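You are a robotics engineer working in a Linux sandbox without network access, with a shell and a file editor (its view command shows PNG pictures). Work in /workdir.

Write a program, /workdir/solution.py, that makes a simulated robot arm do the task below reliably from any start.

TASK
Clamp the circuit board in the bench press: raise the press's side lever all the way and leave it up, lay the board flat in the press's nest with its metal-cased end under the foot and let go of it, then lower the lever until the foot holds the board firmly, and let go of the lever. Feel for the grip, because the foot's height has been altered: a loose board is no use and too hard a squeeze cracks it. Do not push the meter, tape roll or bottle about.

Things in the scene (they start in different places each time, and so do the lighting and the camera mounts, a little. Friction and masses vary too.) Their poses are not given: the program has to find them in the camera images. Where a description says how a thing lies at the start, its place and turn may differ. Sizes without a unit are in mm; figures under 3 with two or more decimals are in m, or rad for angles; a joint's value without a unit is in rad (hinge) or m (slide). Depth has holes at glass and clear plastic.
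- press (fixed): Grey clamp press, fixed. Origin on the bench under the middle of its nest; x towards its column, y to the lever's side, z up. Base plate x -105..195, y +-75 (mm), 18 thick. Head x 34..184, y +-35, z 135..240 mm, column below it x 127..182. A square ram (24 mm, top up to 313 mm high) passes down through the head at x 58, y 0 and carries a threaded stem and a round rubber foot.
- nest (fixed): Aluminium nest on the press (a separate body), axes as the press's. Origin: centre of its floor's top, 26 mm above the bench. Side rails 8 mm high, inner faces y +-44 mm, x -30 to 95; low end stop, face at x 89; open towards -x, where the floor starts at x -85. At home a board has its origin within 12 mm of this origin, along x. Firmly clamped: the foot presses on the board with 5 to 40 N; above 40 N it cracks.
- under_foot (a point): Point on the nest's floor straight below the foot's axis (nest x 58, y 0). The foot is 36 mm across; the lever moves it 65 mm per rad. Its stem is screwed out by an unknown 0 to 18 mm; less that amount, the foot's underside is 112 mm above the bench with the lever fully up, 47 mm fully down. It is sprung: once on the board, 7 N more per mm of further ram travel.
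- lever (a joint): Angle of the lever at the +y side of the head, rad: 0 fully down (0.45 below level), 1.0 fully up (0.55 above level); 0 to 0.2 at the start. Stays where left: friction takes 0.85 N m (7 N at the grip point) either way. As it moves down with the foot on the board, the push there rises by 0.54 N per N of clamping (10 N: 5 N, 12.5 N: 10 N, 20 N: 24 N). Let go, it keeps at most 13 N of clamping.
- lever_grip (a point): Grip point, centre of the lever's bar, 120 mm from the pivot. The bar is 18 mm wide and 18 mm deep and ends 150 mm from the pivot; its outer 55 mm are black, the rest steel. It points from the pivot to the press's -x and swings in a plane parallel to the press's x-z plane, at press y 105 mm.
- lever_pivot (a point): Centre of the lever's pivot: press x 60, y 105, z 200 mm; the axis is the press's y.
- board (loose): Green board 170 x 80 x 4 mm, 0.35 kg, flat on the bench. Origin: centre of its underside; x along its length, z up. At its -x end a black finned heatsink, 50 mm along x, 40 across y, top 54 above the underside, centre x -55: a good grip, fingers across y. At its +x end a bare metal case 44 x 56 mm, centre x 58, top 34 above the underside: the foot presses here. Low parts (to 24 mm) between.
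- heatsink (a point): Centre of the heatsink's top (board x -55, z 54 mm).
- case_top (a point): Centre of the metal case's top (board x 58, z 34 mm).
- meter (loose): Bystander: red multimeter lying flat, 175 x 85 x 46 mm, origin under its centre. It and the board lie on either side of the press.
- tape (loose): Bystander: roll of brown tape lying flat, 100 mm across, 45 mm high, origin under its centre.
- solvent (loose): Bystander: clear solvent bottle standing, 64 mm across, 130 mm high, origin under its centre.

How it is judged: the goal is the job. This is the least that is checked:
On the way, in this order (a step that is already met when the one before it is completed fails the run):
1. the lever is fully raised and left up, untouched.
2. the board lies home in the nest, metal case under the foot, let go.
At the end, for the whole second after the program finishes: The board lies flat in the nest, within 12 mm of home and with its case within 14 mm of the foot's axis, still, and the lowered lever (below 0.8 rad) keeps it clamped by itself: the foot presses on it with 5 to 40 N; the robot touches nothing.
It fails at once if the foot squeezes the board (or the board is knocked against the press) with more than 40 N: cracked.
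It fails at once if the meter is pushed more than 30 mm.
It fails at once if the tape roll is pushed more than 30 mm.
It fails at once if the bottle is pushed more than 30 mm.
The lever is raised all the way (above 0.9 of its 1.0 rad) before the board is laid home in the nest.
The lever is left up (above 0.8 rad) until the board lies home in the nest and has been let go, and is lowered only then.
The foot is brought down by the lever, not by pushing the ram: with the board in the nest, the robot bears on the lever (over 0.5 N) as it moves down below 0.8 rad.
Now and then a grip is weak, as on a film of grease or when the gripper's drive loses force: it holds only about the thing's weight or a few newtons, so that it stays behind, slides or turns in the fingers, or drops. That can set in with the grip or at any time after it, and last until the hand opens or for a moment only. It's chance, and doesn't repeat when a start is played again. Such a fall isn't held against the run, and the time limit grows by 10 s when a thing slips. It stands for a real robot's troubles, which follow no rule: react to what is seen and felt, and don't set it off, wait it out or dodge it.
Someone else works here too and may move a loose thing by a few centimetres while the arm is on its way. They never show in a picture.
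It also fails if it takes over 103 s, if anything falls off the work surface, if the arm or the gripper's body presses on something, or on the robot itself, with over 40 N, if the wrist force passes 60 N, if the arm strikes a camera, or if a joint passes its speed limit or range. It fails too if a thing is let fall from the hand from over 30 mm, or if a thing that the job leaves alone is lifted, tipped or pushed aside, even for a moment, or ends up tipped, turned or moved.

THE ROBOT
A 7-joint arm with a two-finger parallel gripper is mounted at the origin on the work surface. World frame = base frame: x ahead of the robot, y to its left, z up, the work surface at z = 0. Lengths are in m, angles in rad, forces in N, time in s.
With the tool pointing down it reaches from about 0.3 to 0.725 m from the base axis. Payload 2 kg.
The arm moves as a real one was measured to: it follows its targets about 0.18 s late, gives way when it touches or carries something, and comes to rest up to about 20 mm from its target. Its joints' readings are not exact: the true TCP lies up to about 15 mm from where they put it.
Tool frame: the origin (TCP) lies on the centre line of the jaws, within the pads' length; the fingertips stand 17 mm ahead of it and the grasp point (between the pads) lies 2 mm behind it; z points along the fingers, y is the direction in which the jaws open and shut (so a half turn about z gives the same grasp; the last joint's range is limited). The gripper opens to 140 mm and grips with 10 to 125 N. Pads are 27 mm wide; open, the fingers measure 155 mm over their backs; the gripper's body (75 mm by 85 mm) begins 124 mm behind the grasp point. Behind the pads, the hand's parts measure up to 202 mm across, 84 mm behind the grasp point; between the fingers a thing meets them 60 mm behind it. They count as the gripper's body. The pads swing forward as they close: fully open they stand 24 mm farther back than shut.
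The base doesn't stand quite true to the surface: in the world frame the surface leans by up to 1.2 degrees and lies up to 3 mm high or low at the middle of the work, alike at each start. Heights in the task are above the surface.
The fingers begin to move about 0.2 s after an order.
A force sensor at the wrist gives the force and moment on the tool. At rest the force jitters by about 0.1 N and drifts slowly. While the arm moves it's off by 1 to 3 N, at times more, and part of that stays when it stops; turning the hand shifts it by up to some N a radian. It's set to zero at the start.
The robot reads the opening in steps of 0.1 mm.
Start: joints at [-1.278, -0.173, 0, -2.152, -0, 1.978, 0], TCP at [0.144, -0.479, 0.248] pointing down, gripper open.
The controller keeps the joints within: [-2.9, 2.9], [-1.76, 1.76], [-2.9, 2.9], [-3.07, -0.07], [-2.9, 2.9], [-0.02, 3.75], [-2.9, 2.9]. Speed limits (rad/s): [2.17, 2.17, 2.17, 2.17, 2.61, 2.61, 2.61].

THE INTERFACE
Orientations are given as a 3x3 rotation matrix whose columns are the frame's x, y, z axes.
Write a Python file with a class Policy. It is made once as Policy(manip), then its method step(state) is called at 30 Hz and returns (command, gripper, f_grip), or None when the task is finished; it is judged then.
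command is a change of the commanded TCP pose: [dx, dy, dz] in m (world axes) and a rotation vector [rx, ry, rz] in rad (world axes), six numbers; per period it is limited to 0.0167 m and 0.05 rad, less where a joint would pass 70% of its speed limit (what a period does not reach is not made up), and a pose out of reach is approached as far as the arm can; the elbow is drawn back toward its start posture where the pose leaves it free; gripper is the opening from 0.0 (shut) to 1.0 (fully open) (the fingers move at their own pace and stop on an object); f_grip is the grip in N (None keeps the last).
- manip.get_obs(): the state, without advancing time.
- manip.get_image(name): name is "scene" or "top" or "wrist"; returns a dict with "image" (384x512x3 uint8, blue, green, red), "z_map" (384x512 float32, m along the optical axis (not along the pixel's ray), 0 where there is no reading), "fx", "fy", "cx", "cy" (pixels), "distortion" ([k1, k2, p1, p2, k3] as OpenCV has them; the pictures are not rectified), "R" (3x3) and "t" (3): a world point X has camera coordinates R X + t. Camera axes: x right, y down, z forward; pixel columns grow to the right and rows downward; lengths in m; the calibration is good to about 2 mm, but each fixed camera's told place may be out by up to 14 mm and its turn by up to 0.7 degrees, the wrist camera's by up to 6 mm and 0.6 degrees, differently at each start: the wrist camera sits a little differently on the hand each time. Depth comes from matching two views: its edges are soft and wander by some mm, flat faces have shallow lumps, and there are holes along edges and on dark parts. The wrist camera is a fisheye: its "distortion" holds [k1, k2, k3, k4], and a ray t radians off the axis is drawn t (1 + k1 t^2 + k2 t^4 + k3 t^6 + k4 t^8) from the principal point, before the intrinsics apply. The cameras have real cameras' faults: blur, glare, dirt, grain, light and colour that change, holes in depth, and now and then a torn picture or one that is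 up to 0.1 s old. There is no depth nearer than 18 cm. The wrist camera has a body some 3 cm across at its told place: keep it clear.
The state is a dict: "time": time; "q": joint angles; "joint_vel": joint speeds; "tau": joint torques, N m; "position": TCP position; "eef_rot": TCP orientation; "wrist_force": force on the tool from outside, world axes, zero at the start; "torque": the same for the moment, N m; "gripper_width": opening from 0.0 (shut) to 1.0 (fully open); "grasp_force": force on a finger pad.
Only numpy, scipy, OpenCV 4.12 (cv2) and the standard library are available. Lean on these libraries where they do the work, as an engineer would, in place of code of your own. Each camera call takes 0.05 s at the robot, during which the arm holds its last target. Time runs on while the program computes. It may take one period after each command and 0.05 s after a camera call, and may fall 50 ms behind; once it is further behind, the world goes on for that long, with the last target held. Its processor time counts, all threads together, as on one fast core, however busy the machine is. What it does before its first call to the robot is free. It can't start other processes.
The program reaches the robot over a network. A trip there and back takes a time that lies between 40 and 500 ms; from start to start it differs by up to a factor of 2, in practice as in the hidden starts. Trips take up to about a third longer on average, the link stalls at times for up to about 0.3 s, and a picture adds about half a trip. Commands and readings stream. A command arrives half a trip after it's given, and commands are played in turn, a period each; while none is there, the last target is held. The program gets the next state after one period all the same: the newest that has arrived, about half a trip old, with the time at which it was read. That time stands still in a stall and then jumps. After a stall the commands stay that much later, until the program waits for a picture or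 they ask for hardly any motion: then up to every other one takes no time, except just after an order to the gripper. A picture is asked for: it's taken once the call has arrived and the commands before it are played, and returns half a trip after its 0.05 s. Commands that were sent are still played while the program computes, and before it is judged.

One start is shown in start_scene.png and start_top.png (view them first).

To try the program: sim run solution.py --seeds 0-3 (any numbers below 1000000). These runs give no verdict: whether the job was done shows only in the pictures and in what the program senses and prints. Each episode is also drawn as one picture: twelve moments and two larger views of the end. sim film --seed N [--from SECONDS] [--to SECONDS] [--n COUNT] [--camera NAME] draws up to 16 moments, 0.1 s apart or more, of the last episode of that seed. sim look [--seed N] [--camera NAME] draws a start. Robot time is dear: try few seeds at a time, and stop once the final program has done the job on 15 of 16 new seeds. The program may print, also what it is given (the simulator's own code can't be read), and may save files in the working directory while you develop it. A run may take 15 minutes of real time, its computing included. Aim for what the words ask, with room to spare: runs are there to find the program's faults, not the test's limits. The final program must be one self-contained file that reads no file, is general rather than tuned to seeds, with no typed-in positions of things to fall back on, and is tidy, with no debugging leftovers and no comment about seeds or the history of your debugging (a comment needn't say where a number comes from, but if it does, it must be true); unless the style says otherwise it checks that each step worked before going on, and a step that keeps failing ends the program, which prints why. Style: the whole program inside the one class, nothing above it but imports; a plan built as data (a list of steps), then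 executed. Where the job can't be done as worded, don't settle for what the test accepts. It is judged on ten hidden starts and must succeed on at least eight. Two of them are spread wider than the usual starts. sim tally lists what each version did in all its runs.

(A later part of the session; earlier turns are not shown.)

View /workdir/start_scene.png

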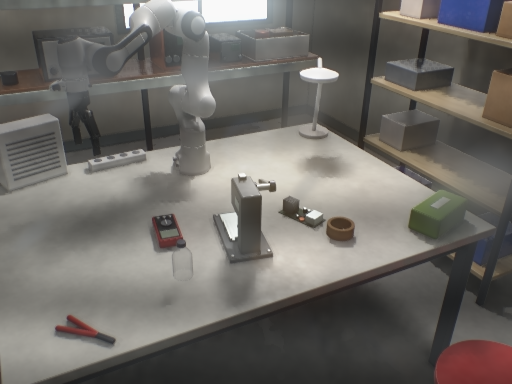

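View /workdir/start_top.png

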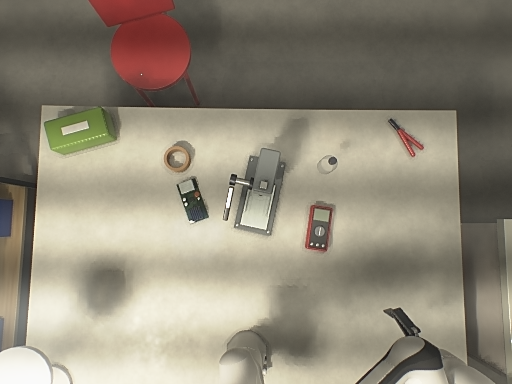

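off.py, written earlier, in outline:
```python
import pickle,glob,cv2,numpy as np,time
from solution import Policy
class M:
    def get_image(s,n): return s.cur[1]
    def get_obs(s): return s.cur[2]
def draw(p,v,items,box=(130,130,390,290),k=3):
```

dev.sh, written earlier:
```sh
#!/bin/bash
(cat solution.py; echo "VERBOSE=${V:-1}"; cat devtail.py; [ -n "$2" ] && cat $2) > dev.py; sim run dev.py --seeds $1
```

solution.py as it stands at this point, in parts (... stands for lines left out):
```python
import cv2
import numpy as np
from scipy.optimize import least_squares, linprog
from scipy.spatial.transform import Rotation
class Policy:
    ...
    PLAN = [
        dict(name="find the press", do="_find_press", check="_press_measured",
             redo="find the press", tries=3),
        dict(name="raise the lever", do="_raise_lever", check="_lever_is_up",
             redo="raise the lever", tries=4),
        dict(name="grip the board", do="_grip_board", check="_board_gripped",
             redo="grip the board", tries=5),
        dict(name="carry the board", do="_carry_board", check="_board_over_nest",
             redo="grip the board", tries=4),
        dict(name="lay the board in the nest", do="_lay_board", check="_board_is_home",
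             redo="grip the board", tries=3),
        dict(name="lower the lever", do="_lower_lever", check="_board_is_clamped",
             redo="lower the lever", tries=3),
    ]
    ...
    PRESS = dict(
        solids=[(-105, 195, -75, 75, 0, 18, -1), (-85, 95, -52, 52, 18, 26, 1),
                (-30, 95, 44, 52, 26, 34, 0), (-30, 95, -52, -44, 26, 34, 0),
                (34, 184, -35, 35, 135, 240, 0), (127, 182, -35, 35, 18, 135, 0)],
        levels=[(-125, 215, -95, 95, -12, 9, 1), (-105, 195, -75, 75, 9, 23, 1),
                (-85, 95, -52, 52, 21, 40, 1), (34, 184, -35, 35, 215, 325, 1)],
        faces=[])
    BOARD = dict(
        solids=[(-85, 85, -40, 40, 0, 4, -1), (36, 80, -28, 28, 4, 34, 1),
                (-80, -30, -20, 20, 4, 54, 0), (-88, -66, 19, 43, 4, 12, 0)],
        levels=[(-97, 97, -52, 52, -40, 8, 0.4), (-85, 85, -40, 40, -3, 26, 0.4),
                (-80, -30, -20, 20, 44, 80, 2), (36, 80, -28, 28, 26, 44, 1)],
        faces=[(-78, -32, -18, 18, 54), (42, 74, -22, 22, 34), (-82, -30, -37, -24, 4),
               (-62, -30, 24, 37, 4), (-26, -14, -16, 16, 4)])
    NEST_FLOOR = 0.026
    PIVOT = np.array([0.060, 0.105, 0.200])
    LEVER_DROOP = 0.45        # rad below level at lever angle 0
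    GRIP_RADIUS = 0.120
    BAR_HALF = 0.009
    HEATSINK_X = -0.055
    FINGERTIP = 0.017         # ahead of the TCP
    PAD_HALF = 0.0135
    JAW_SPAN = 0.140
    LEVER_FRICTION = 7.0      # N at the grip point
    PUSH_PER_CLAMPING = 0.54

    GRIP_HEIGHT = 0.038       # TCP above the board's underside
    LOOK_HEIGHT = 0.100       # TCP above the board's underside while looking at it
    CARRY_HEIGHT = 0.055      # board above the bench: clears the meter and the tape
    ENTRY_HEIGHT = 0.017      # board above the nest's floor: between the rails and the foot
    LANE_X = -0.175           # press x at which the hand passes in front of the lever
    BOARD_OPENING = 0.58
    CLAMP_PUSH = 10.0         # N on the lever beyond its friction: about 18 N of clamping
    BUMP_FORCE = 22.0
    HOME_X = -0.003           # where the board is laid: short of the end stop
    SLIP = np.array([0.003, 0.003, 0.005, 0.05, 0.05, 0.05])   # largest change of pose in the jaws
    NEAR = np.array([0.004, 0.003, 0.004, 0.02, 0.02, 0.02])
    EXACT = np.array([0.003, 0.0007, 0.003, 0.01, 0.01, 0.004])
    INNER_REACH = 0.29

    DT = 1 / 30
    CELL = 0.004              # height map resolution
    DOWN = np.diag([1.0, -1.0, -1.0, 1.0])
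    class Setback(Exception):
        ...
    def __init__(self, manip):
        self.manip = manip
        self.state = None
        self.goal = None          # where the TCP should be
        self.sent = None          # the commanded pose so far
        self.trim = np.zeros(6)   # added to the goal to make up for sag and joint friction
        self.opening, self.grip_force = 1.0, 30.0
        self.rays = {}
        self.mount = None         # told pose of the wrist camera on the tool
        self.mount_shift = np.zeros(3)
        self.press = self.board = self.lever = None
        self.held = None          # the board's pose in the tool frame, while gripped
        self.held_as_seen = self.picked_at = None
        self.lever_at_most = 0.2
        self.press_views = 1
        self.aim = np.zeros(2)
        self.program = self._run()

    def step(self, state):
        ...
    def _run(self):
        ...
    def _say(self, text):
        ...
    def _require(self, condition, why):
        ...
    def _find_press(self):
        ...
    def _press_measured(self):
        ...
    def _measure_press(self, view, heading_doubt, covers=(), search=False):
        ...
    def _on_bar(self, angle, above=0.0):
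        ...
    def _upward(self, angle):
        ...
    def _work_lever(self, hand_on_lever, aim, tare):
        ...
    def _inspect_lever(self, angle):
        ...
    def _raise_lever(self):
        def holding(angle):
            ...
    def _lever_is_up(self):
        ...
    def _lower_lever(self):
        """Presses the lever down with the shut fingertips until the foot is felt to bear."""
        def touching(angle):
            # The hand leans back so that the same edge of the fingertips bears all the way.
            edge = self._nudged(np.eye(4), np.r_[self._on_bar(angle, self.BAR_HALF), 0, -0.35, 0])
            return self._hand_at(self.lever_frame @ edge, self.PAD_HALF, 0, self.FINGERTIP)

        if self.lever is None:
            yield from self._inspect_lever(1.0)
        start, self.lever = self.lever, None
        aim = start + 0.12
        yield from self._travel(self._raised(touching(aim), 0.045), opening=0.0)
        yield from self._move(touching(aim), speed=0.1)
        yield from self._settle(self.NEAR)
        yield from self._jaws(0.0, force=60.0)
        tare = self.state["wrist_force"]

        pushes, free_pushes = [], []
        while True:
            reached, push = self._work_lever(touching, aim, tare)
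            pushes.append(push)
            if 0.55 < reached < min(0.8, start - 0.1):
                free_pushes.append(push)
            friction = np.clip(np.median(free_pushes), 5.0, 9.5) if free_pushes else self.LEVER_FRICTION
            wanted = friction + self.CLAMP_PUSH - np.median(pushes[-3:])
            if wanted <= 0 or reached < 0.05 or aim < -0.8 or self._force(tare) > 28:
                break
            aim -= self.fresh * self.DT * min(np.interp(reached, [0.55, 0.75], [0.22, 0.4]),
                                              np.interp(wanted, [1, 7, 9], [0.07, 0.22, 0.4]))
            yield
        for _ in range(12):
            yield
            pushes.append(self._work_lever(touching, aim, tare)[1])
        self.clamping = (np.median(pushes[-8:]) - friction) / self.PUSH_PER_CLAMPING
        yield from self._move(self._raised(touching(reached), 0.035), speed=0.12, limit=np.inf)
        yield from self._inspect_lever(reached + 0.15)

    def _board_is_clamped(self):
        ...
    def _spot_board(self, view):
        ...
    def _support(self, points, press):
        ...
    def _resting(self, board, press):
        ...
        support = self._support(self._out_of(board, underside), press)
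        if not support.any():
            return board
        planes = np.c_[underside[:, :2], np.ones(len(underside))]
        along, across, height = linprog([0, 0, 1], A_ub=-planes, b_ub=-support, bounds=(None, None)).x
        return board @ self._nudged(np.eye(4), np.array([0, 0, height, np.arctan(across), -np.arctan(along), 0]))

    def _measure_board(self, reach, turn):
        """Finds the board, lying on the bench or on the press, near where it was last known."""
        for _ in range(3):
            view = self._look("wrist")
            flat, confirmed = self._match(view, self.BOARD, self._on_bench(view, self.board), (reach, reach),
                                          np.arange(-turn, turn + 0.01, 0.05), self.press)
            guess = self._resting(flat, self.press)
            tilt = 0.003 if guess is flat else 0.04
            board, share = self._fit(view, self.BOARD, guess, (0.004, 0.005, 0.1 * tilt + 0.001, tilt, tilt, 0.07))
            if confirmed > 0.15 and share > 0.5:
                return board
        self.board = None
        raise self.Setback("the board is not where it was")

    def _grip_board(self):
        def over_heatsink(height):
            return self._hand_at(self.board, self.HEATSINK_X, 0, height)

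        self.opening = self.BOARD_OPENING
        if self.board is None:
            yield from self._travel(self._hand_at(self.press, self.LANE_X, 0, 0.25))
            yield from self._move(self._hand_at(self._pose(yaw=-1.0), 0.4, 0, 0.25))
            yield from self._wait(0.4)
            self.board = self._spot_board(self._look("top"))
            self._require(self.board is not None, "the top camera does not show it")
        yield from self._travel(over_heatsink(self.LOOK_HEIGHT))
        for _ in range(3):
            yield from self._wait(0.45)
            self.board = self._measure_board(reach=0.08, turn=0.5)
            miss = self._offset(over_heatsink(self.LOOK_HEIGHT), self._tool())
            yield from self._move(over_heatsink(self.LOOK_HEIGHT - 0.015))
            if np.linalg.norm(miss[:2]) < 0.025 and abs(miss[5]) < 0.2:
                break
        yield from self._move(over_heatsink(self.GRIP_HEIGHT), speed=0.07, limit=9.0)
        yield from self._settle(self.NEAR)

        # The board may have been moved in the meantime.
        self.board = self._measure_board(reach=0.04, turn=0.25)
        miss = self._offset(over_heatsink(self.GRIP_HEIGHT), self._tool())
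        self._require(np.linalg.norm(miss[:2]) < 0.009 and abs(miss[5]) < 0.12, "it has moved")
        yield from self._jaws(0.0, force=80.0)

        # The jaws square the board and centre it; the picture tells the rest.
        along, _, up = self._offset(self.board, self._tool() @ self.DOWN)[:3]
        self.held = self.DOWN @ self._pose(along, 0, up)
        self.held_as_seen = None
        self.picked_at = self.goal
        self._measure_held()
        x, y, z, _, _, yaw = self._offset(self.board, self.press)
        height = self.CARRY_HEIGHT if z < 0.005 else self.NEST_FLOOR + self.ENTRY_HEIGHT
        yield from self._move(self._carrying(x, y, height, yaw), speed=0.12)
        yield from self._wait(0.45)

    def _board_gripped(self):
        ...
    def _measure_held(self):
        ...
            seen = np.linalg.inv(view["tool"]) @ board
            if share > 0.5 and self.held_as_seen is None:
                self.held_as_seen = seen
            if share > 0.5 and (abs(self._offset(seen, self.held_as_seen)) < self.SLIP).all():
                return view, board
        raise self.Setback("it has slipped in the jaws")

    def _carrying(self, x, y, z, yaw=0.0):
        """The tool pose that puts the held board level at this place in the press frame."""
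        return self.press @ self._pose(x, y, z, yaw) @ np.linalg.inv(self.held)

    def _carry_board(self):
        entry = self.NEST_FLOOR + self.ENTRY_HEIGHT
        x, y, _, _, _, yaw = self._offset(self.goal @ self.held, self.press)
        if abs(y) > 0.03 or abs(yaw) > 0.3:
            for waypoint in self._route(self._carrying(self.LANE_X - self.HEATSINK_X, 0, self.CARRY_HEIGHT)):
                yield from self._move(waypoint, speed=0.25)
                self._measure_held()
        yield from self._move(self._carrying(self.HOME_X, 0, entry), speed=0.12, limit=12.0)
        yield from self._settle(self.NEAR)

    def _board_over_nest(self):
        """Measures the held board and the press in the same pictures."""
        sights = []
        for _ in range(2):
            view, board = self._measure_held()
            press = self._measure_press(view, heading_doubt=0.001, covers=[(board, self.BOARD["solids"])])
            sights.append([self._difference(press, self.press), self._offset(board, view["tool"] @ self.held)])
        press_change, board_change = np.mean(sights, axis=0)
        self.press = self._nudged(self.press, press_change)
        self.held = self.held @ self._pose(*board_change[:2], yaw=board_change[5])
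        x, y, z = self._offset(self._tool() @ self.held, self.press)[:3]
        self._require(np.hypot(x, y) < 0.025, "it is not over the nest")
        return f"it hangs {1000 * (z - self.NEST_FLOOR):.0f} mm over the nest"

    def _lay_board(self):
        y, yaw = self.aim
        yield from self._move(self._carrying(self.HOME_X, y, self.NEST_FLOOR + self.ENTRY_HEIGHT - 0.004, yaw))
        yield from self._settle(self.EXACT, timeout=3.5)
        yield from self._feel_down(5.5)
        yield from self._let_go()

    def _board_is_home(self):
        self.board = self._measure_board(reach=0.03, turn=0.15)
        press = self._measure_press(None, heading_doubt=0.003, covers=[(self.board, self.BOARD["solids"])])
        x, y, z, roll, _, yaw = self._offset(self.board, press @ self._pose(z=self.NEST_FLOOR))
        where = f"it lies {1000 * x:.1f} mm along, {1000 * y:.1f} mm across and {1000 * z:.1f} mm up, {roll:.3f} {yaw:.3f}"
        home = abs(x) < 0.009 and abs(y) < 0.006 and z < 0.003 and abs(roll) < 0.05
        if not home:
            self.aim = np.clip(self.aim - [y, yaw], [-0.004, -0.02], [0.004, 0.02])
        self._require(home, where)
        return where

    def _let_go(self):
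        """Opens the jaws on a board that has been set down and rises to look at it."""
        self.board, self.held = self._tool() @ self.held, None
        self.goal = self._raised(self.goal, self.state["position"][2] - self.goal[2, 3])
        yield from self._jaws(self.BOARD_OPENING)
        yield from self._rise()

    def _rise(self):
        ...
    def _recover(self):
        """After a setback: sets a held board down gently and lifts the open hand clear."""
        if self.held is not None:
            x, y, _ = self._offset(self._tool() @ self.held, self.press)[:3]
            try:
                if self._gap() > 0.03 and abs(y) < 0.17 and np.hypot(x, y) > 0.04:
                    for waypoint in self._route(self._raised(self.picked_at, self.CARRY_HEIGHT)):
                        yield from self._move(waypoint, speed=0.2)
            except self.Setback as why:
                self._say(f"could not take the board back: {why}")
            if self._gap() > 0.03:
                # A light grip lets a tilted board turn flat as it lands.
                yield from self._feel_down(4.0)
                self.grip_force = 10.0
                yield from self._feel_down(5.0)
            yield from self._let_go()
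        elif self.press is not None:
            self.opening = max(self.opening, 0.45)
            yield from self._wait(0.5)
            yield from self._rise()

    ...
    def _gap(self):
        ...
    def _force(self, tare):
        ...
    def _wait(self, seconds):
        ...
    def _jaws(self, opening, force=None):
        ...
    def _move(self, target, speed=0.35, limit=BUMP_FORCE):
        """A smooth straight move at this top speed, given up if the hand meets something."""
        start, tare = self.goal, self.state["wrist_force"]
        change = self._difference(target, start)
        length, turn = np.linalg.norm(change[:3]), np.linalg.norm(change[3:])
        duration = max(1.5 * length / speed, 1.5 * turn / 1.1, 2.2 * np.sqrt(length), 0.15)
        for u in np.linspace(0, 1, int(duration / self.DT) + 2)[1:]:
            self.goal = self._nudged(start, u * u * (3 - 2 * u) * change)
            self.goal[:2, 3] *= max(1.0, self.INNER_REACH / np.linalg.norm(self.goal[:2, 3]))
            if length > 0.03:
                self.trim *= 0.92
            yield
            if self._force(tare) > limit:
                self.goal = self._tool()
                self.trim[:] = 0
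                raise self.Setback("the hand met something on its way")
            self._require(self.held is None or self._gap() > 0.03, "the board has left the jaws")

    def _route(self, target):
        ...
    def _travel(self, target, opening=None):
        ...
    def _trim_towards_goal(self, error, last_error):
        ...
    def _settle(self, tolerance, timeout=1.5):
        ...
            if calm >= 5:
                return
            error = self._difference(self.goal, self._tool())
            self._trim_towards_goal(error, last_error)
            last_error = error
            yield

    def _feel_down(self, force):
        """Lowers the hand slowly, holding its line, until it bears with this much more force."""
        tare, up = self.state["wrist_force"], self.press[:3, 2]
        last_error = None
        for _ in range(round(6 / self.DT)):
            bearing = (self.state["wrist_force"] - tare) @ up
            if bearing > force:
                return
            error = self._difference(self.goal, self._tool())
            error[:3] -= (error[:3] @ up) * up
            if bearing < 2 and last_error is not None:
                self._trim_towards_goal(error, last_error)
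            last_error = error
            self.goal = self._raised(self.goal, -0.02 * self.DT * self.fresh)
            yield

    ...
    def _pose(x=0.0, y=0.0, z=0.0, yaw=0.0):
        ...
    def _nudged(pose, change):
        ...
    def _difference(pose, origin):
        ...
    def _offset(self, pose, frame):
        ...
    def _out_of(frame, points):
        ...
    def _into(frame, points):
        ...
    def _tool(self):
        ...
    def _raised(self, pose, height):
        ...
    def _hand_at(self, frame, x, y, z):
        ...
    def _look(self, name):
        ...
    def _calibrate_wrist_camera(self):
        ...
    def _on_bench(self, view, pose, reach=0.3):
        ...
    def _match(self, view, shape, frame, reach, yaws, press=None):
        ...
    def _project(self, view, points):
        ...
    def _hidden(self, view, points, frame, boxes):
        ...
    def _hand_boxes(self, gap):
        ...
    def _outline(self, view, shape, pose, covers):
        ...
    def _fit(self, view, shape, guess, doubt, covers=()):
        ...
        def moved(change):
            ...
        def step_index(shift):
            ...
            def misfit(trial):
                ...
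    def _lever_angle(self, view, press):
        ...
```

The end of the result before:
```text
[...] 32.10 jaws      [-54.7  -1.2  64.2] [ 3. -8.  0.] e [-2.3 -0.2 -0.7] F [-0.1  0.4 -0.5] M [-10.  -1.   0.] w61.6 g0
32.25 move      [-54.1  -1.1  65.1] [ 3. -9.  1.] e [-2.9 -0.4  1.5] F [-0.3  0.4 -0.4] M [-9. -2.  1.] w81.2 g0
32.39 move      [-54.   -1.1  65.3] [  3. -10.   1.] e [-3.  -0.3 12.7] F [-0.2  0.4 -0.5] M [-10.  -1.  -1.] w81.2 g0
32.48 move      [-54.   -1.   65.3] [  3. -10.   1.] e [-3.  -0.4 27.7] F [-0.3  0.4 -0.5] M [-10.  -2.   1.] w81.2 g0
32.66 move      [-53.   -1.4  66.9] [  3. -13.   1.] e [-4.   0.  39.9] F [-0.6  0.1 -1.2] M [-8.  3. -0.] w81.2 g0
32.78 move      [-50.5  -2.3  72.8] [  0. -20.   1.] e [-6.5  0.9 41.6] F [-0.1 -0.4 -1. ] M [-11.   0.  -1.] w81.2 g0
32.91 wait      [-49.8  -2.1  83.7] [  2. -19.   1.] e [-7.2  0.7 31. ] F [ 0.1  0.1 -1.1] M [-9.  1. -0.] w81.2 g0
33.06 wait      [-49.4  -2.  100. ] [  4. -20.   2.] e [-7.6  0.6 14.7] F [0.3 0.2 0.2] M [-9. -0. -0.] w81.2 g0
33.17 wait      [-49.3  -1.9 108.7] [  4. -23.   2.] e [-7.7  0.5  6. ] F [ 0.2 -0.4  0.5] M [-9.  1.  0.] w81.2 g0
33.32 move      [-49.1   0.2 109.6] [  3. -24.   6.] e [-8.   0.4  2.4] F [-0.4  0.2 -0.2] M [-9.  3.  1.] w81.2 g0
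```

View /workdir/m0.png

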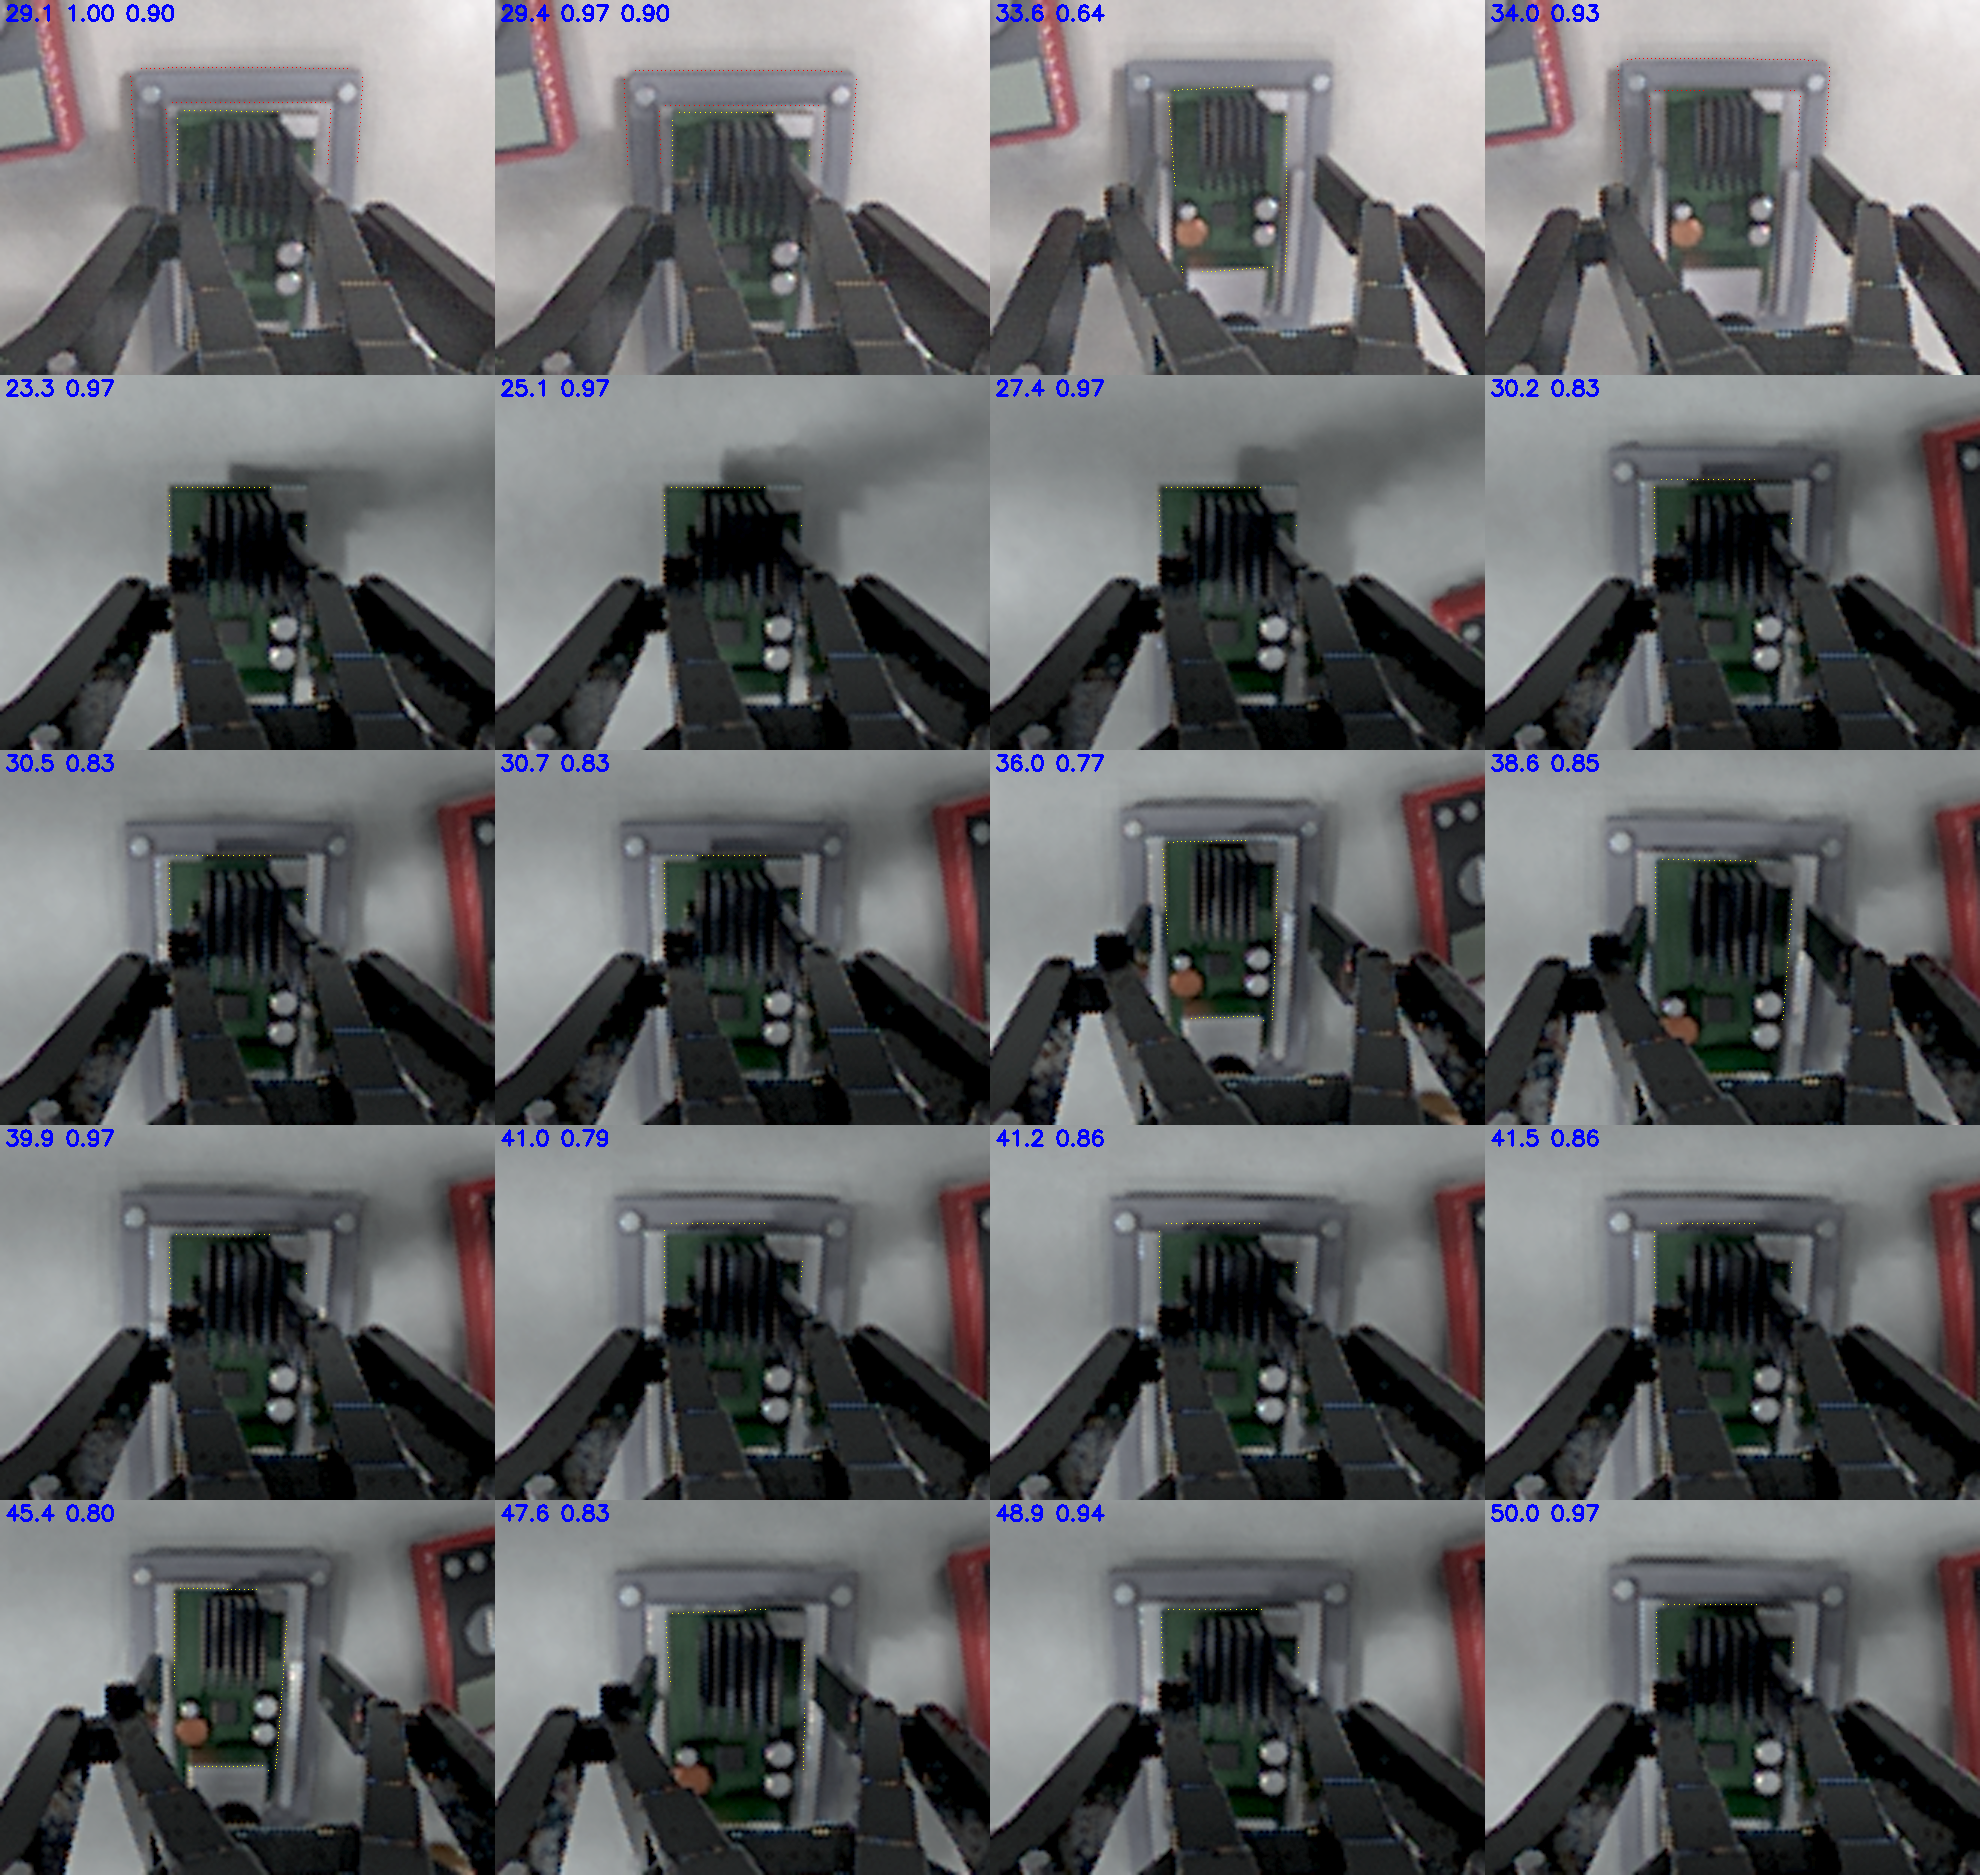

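```bash
cd /workdir; python3 - <<'E'
s=open('solution.py').read()
def rep(a,b):
    global s
    assert s.count(a)==1,(a,s.count(a)); s=s.replace(a,b)
def between(a,b,t):
    global s
    i=s.index(a); j=s.index(b,i); s=s[:i]+t+s[j:]
between("    def _measure_board","    def _grip_board",'''    def _measure_board(self, reach, turn):
        """Finds the board, lying on the bench or on the press, near where it was last known."""
        for _ in range(3):
            view = self._look("wrist")
            flat, confirmed = self._match(view, self.BOARD, self._on_bench(view, self.board), (reach, reach),
                                          np.arange(-turn, turn + 0.01, 0.05), self.press)
            guesses = [self._resting(flat, self.press)]
            tilt = 0.003 if guesses[0] is flat else 0.04
            if np.linalg.norm(self._offset(self.board, flat)[:2]) < 0.012 and guesses[0] is not flat:
                guesses.append(self.board)
            doubt = np.array([0.004, 0.005, 0.1 * tilt + 0.001, tilt, tilt, 0.07])
            rough = [self._fit(view, self.BOARD, guess, doubt)[0] for guess in guesses]
            board, share = max((self._fit(view, self.BOARD, guess, doubt / 2) for guess in rough), key=lambda fit: fit[1])
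            if confirmed > 0.15 and share > 0.5:
                return board
        self.board = None
        raise self.Setback("the board is not where it was")

''')
between("        # The jaws square the board","    def _carrying",'''        self.board, self.picked_at = self._tool() @ self._seat_in_jaws(), self.goal
        x, y, z, _, _, yaw = self._offset(self.board, self.press)
        height = self.CARRY_HEIGHT if z < 0.005 else self.NEST_FLOOR + self.ENTRY_HEIGHT
        yield from self._move(self._carrying(x, y, height, yaw), speed=0.12)
        yield from self._wait(0.45)

    def _seat_in_jaws(self):
        """Notes how the board sits in the jaws that have just closed on it and squared it."""
        along, _, up = self._offset(self.board, self._tool() @ self.DOWN)[:3]
        self.held = self.DOWN @ self._pose(along, 0, up)
        for _ in range(3):
            view = self._look("wrist")
            seen, share = self._fit_held(view)
            if share > 0.5:
                self.held = self.held @ self._pose(*self._offset(seen, self.held)[:2])
                self.first_sight = view, seen
                return self.held
        raise self.Setback("it is not seen in the jaws")

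    def _fit_held(self, view):
        board, share = self._fit(view, self.BOARD, view["tool"] @ self.held,
                                 (0.003, 0.0015, 0.003, 0.005, 0.025, 0.004))
        return np.linalg.inv(view["tool"]) @ board, share

    def _looks_unmoved(self, view):
        """Whether the low parts between the fingers are pictured where they were at first."""
        first = self.first_sight[0]
        corners = np.array([[-0.008, 0.002, 0.02], [0.022, 0.030, 0.02]])
        pixels = np.round(self._project(first, self._out_of(first["tool"] @ self.held, corners))).astype(int)
        (left, top), (right, bottom), slack = pixels.min(axis=0), pixels.max(axis=0), 5
        then = cv2.cvtColor(first["image"], cv2.COLOR_BGR2GRAY)[top:bottom, left:right]
        now = cv2.cvtColor(view["image"], cv2.COLOR_BGR2GRAY)[top - slack:bottom + slack, left - slack:right + slack]
        _, likeness, _, place = cv2.minMaxLoc(cv2.matchTemplate(now, then, cv2.TM_CCOEFF_NORMED))
        return likeness > 0.7 and np.abs(np.subtract(place, slack)).max() <= 1

    def _feel_grip(self):
        self._require(abs(self._gap() - 0.04) < 0.006, "the heatsink is not in the jaws")
        self._require(self.state["grasp_force"] > 0.3 * self.BOARD_GRIP, "the grip has gone weak")

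    def _board_gripped(self):
        """The board has not slipped if its parts or its outline are still seen in place."""
        for _ in range(3):
            self._feel_grip()
            view = self._look("wrist")
            if self._looks_unmoved(view):
                break
            seen, share = self._fit_held(view)
            if share > 0.7 and (abs(self._offset(seen, self.first_sight[1])) < self.SLIP).all():
                break
        else:
            raise self.Setback("it has slipped in the jaws")
        return f"it hangs level, with the jaws {1000 * self._gap():.0f} mm apart"

''')
rep("force=80.0)","force=self.BOARD_GRIP)")
rep("    BOARD_OPENING = 0.58\n","    BOARD_OPENING = 0.58\n    BOARD_GRIP = 80.0\n")
rep("self.held_as_seen = self.picked_at = None","self.first_sight = self.picked_at = None")
rep("""speed=0.25)
                self._measure_held()""","""speed=0.25)
                self._board_gripped()""")
between("    def _board_over_nest","    def _let_go",'''    def _board_over_nest(self):
        """Measures the press again from where the board is to be laid."""
        self._board_gripped()
        covers = [(self._tool() @ self.held, self.BOARD["solids"])]
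        changes = [self._difference(self._measure_press(None, 0.001, covers), self.press) for _ in range(3)]
        self.press = self._nudged(self.press, np.median(changes, axis=0))
        x, y, z = self._offset(self._tool() @ self.held, self.press)[:3]
        self._require(np.hypot(x, y) < 0.025, "it is not over the nest")
        return f"it hangs {1000 * (z - self.NEST_FLOOR):.0f} mm over the nest"

    def _lay_board(self):
        """Lowers the board; if it lands too high it is on a rail, and is tried a little aside."""
        for aside in (0.0, 0.0035, -0.0035):
            yield from self._move(self._carrying(self.HOME_X, aside, self.NEST_FLOOR + self.ENTRY_HEIGHT - 0.003))
            yield from self._settle(self.EXACT, timeout=3.0)
            yield from self._feel_down(5.5, speed=0.014)
            height = self._offset(self._tool() @ self.held, self.press)[2] - self.NEST_FLOOR
            if height < 0.003:
                yield from self._let_go()
                return
            self._say(f"the board touched down {1000 * height:.0f} mm too high")
            self._board_gripped()
        raise self.Setback("it does not go down between the rails")

    def _board_is_home(self):
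        self.board = self._measure_board(reach=0.03, turn=0.15)
        press = self._measure_press(None, 0.003, [(self.board, self.BOARD["solids"])])
        x, y, z, roll, _, yaw = self._offset(self.board, press @ self._pose(z=self.NEST_FLOOR))
        where = f"it lies {1000 * x:.1f} mm along, {1000 * y:.1f} mm across and {1000 * z:.1f} mm up, {roll:.3f} {yaw:.3f}"
        self._require(abs(x) < 0.009 and abs(y) < 0.006 and z < 0.003 and abs(roll) < 0.06, where)
        return where

''')
rep("        self.aim = np.zeros(2)\n","")
rep("def _feel_down(self, force):","def _feel_down(self, force, speed):")
rep("-0.02 * self.DT * self.fresh)","-speed * self.DT * self.fresh)")
rep("self._feel_down(4.0)","self._feel_down(4.0, speed=0.025)")
rep("self._feel_down(5.0)","self._feel_down(5.0, speed=0.025)")
rep("""            self._require(self.held is None or self._gap() > 0.03, "the board has left the jaws")
""","""            self._require(self.held is None or self._gap() > 0.03, "the board has left the jaws")
""")
rep("""        yield from self._move(self._raised(touching(reached), 0.035), speed=0.12, limit=np.inf)
        yield from self._inspect_lever(reached + 0.15)""","""        yield from self._move(self._raised(touching(reached), 0.02), speed=0.12, limit=np.inf)
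        yield from self._move(self._raised(touching(start), 0.02), limit=np.inf)
        yield from self._inspect_lever(start)""")
rep("CLAMP_PUSH = 10.0         # N on the lever beyond its friction: about 18 N of clamping","CLAMP_PUSH = 9.0          # N on the lever beyond its friction: about 17 N of clamping")
rep("HOME_X = -0.003 ","HOME_X = -0.002 ")
open('solution.py','w').write(s)
E
cat > o2.py <<'E'
from off import *
out=[]
for f in sorted(glob.glob('data/d_1[34]*'))[2:]:
    log,fits,msgs,tops=pickle.load(open(f,'rb')); p=Policy(M())
    H=[x for x in fits if x[1]=='BOARD' and x[4][1]==0.0015]
    if not H: continue
    p.held=np.linalg.inv(H[0][2]['tool'])@H[0][6]; p.first_sight=(H[0][2],None); r=[]
    first=H[0][2]
    corners = np.array([[-0.008, 0.002, 0.02], [0.022, 0.030, 0.02]])
    px=np.round(p._project(first, p._out_of(first["tool"] @ p.held, corners))).astype(int); (l,t),(rr,b)=px.min(0),px.max(0)
    for h in H[1:7]:
        g=lambda v:cv2.cvtColor(v['image'],6)
        _,k,_,pl=cv2.minMaxLoc(cv2.matchTemplate(g(h[2])[t-5:b+5,l-5:rr+5],g(first)[t:b,l:rr],cv2.TM_CCOEFF_NORMED)); r.append((round(k,2),pl))
    print(f,r)
    I=first['image'].copy(); cv2.rectangle(I,(l,t),(rr,b),(0,0,255)); out.append(cv2.resize(I[180:265,235:305],None,fx=5,fy=5))
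cv2.imwrite('m0.png',np.vstack([np.hstack(out[:5]),np.hstack(out[5:10])]))
E
python3 o2.py
```

View /workdir/m0.png

```text
data/d_13962550.pkl [(1.0, (5, 5)), (1.0, (5, 5)), (0.98, (5, 5)), (0.98, (5, 5)), (0.98, (5, 5))]
data/d_13962553.pkl [(1.0, (5, 5)), (0.99, (5, 5)), (0.99, (5, 5)), (0.99, (5, 5))]
data/d_14082439.pkl [(0.98, (5, 5)), (0.95, (5, 5)), (0.94, (5, 5)), (0.95, (5, 5))]
data/d_14082533.pkl [(1.0, (5, 5)), (1.0, (5, 5)), (0.98, (5, 5)), (0.98, (5, 5)), (0.98, (5, 5))]
data/d_14082580.pkl [(1.0, (5, 5)), (1.0, (5, 5)), (0.95, (5, 5)), (0.9, (5, 5)), (0.91, (5, 5))]
data/d_14082653.pkl [(0.99, (5, 5)), (0.99, (5, 5)), (0.96, (5, 5)), (0.97, (5, 5)), (0.96, (5, 5))]
data/d_14122595.pkl [(1.0, (5, 5)), (0.99, (5, 5)), (0.98, (5, 5)), (0.98, (5, 5))]
data/d_14124279.pkl [(0.96, (5, 6)), (0.96, (5, 6)), (0.97, (5, 6)), (0.91, (5, 7)), (0.89, (4, 6)), (0.89, (5, 7))]
data/d_14124896.pkl [(0.99, (5, 5)), (0.98, (5, 5)), (0.94, (5, 5)), (0.97, (5, 5)), (0.96, (5, 5)), (0.96, (5, 5))]
data/d_14126527.pkl [(1.0, (5, 5)), (1.0, (5, 5)), (0.97, (5, 5)), (0.96, (5, 5)), (0.96, (5, 5))]
```

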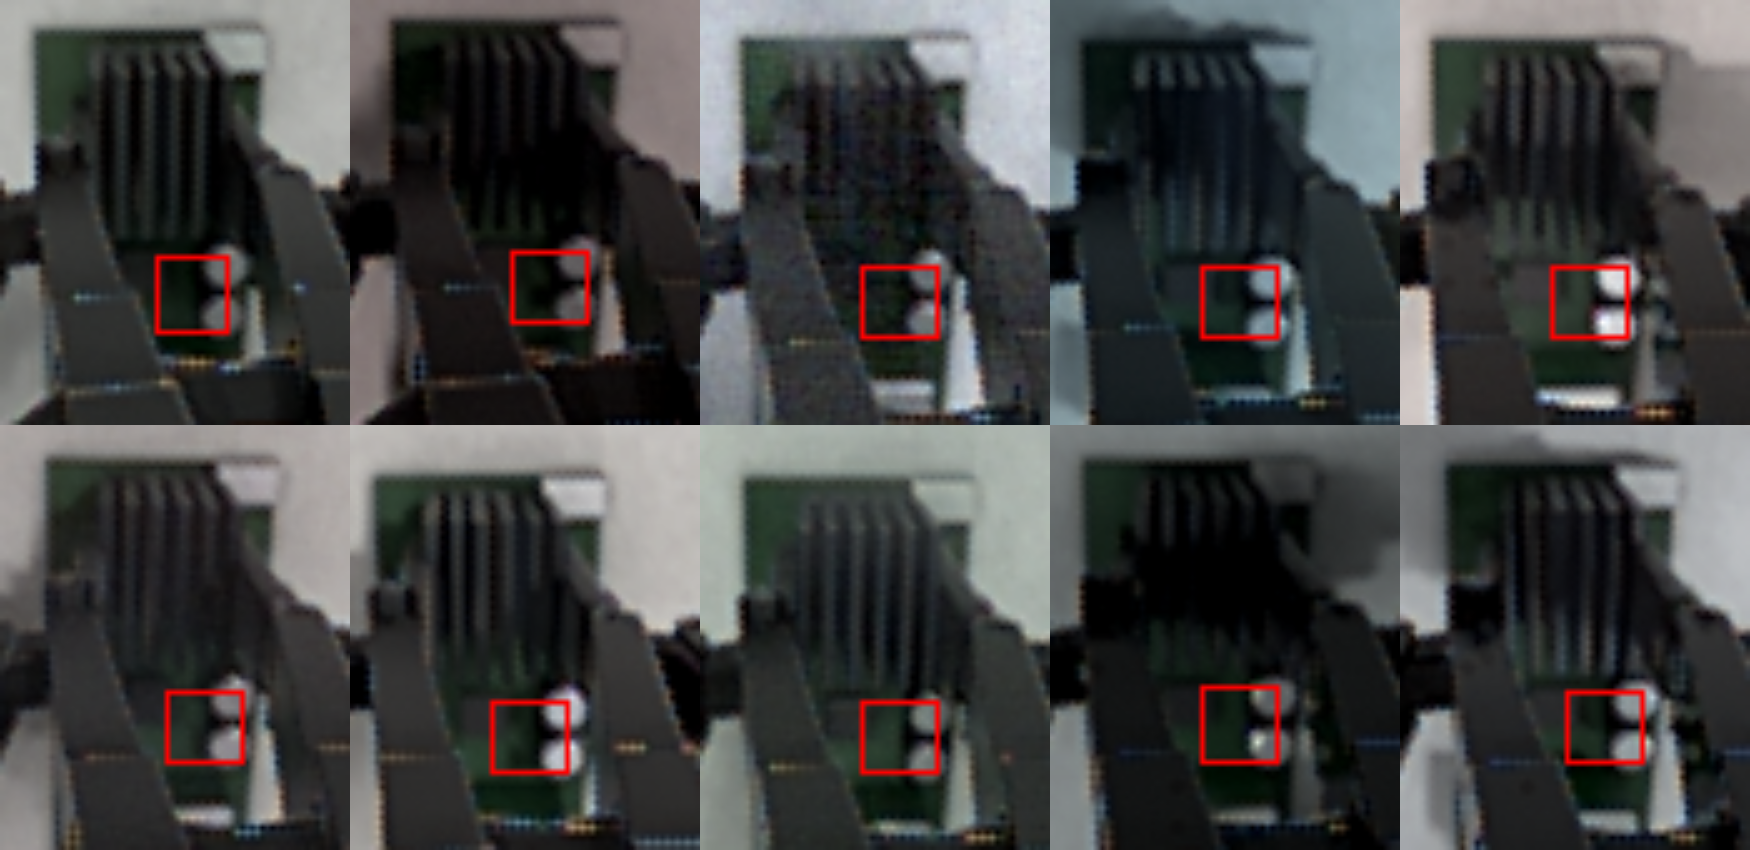

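```bash
cd /workdir; python3 - <<'E'
s=open('solution.py').read()
def rep(a,b):
    global s
    assert s.count(a)==1,(a,s.count(a)); s=s.replace(a,b)
rep("[[-0.008, 0.002, 0.02], [0.022, 0.030, 0.02]]","[[-0.018, 0.008, 0.02], [0.028, 0.032, 0.02]]")
rep("likeness > 0.7 and np.abs(np.subtract(place, slack)).max() <= 1","likeness > 0.7 and place == (slack, slack)")
rep("""            self._require(self.held is None or self._gap() > 0.03, "the board has left the jaws")
""","""            if self.held is not None:
                self._feel_grip()
""")
open('solution.py','w').write(s)
E
cat > inj_rail.py <<'E'
    def _board_over_nest(s):
        r=super()._board_over_nest(); s.press=s.press@s._pose(0,0.003,0,0.02); return r
E
cat > inj_drop.py <<'E'
_B2=Policy
class Policy(_B2):
    n=0
    def step(s,st):
        if 0<s.n<TICKS+15: st=dict(st,grasp_force=80.,gripper_width=min(st['gripper_width'],0.28))
        r=super().step(st)
        if r is None: return r
        if s.n==0 and s.held is not None:
            x,y,z=s._offset(s._tool()@s.held,s.press)[:3]
            if COND(x,y,z): s.n=1; print('   INJECT',st['time'],x,y,z)
        if s.n:
            s.n+=1
            if s.n<2+TICKS: return r[0],0.30,r[2]
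        return r
E
V=0 ./dev.sh 14 inj_rail.py
(cat inj_drop.py; echo "TICKS=12; COND=lambda x,y,z: abs(y)<.02 and x>-.122") > i.py; V=0 ./dev.sh 15 i.py
(cat inj_drop.py; echo "TICKS=2; COND=lambda x,y,z: abs(y)<.2 and z>.045") > i.py; V=0 ./dev.sh 16 i.py
```

```text
seed 14: ran (45.93 s, 1.02 s of it while the program computed)
  peaks (forces smoothed over 0.04 s; joint_speed as a share of its limit): {'wrist_N': 21.76, 'joint_speed': 0.49}
  printed:
    data/d_14289637.pkl
       top match 0.54
       top match 0.34
    [  3.6 s] find the press: it stands at [0.5 0. ]
    [ 13.7 s] raise the lever: it is at 1.01 rad
    [ 22.9 s] grip the board: it hangs level, with the jaws 37 mm apart
    [ 28.6 s] carry the board: it hangs 18 mm over the nest
       release err [ 1.   0.   7.6  0.8  0.1 -3.3] board [-3.  -0.2 26.1 -0.8  0.1 -3.3]
    [ 33.8 s] lay the board in the nest: it lies 1.1 mm along, -0.1 mm across and -0.1 mm up, -0.001 0.010
    [ 44.5 s] lower the lever: pressed to 22 N, let go, and it stays at 0.20 rad
seed 14 drawn, picture: /workdir/pics/film_20_14.png
1 run
seed 15: ran (53.72 s, 2.09 s of it while the program computed)
  peaks (forces smoothed over 0.04 s; joint_speed as a share of its limit): {'wrist_N': 24.86, 'joint_speed': 0.37}
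  printed:
    data/d_14334994.pkl
       top match 0.53
       top match 0.42
    [  3.6 s] find the press: it stands at [ 0.6 -0.1]
    [ 14.0 s] raise the lever: it is at 1.01 rad
    [ 24.3 s] grip the board: it hangs level, with the jaws 37 mm apart
       INJECT 28.575 -0.1218158939096406 -0.0022649620545301397 0.055289549815456765
    [ 29.4 s] could not carry the board: the heatsink is not in the jaws
       release err [30.7 -1.2 15.1 -9.3 -3.9 11.3] board [-36.6  -0.7  58.6   9.3  -3.9  11.3]
    [ 32.9 s] could not grip the board: the board is not where it was
       top match 0.14
    [ 37.3 s] could not grip the board: the top camera does not show it
       top match 0.1
    [ 42.0 s] could not grip the board: the top camera does not show it
       top match 0.09
    [ 46.8 s] could not grip the board: the top camera does not show it
       top match 0.12
    [ 51.5 s] could not grip the board: the top camera does not show it
    [ 52.3 s] giving up: 'grip the board' failed 5 times
seed 15 drawn, picture: /workdir/pics/film_21_15.png
1 run
seed 16: ran (73.55 s, 1.33 s of it while the program computed)
  peaks (forces smoothed over 0.04 s; joint_speed as a share of its limit): {'wrist_N': 24.86, 'joint_speed': 0.45}; upsets: ['board was moved 20 mm at 16.3 s']
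  printed:
    data/d_14384180.pkl
       top match 0.56
       top match 0.45
    [  3.6 s] find the press: it stands at [0.5 0.1]
    [ 13.7 s] raise the lever: it is at 1.01 rad
    [ 21.9 s] could not grip the board: the grip has gone weak
       release err [-0.6 -1.5 40.   3.4 -3.5  2. ] board [  25.1 -348.9  -23.4  -12.6   13.5  564.2]
    [ 31.9 s] grip the board: it hangs level, with the jaws 37 mm apart
       INJECT 34.4167 -0.122656010897994 -0.19982272510678034 0.04528855228910944
    [ 36.1 s] could not carry the board: it has slipped in the jaws
       release err [ -4.1  -5.5  17.4  12.6 -12.6  -0.6] board [  32.9 -352.4   16.7  -20.7   -1.5  554. ]
    [ 50.0 s] grip the board: it hangs level, with the jaws 37 mm apart
    [ 57.0 s] carry the board: it hangs 17 mm over the nest
       release err [-1.2  0.1 11.8 -0.5 -3.6 -0.2] board [-0.7  0.1 25.9  0.5 -3.6 -0.2]
    [ 62.0 s] lay the board in the nest: it lies -3.6 mm along, 0.4 mm across and 0.0 mm up, 0.005 0.019
    [ 72.1 s] lower the lever: pressed to 21 N, let go, and it stays at 0.37 rad
seed 16 drawn, picture: /workdir/pics/film_22_16.png
1 run
```

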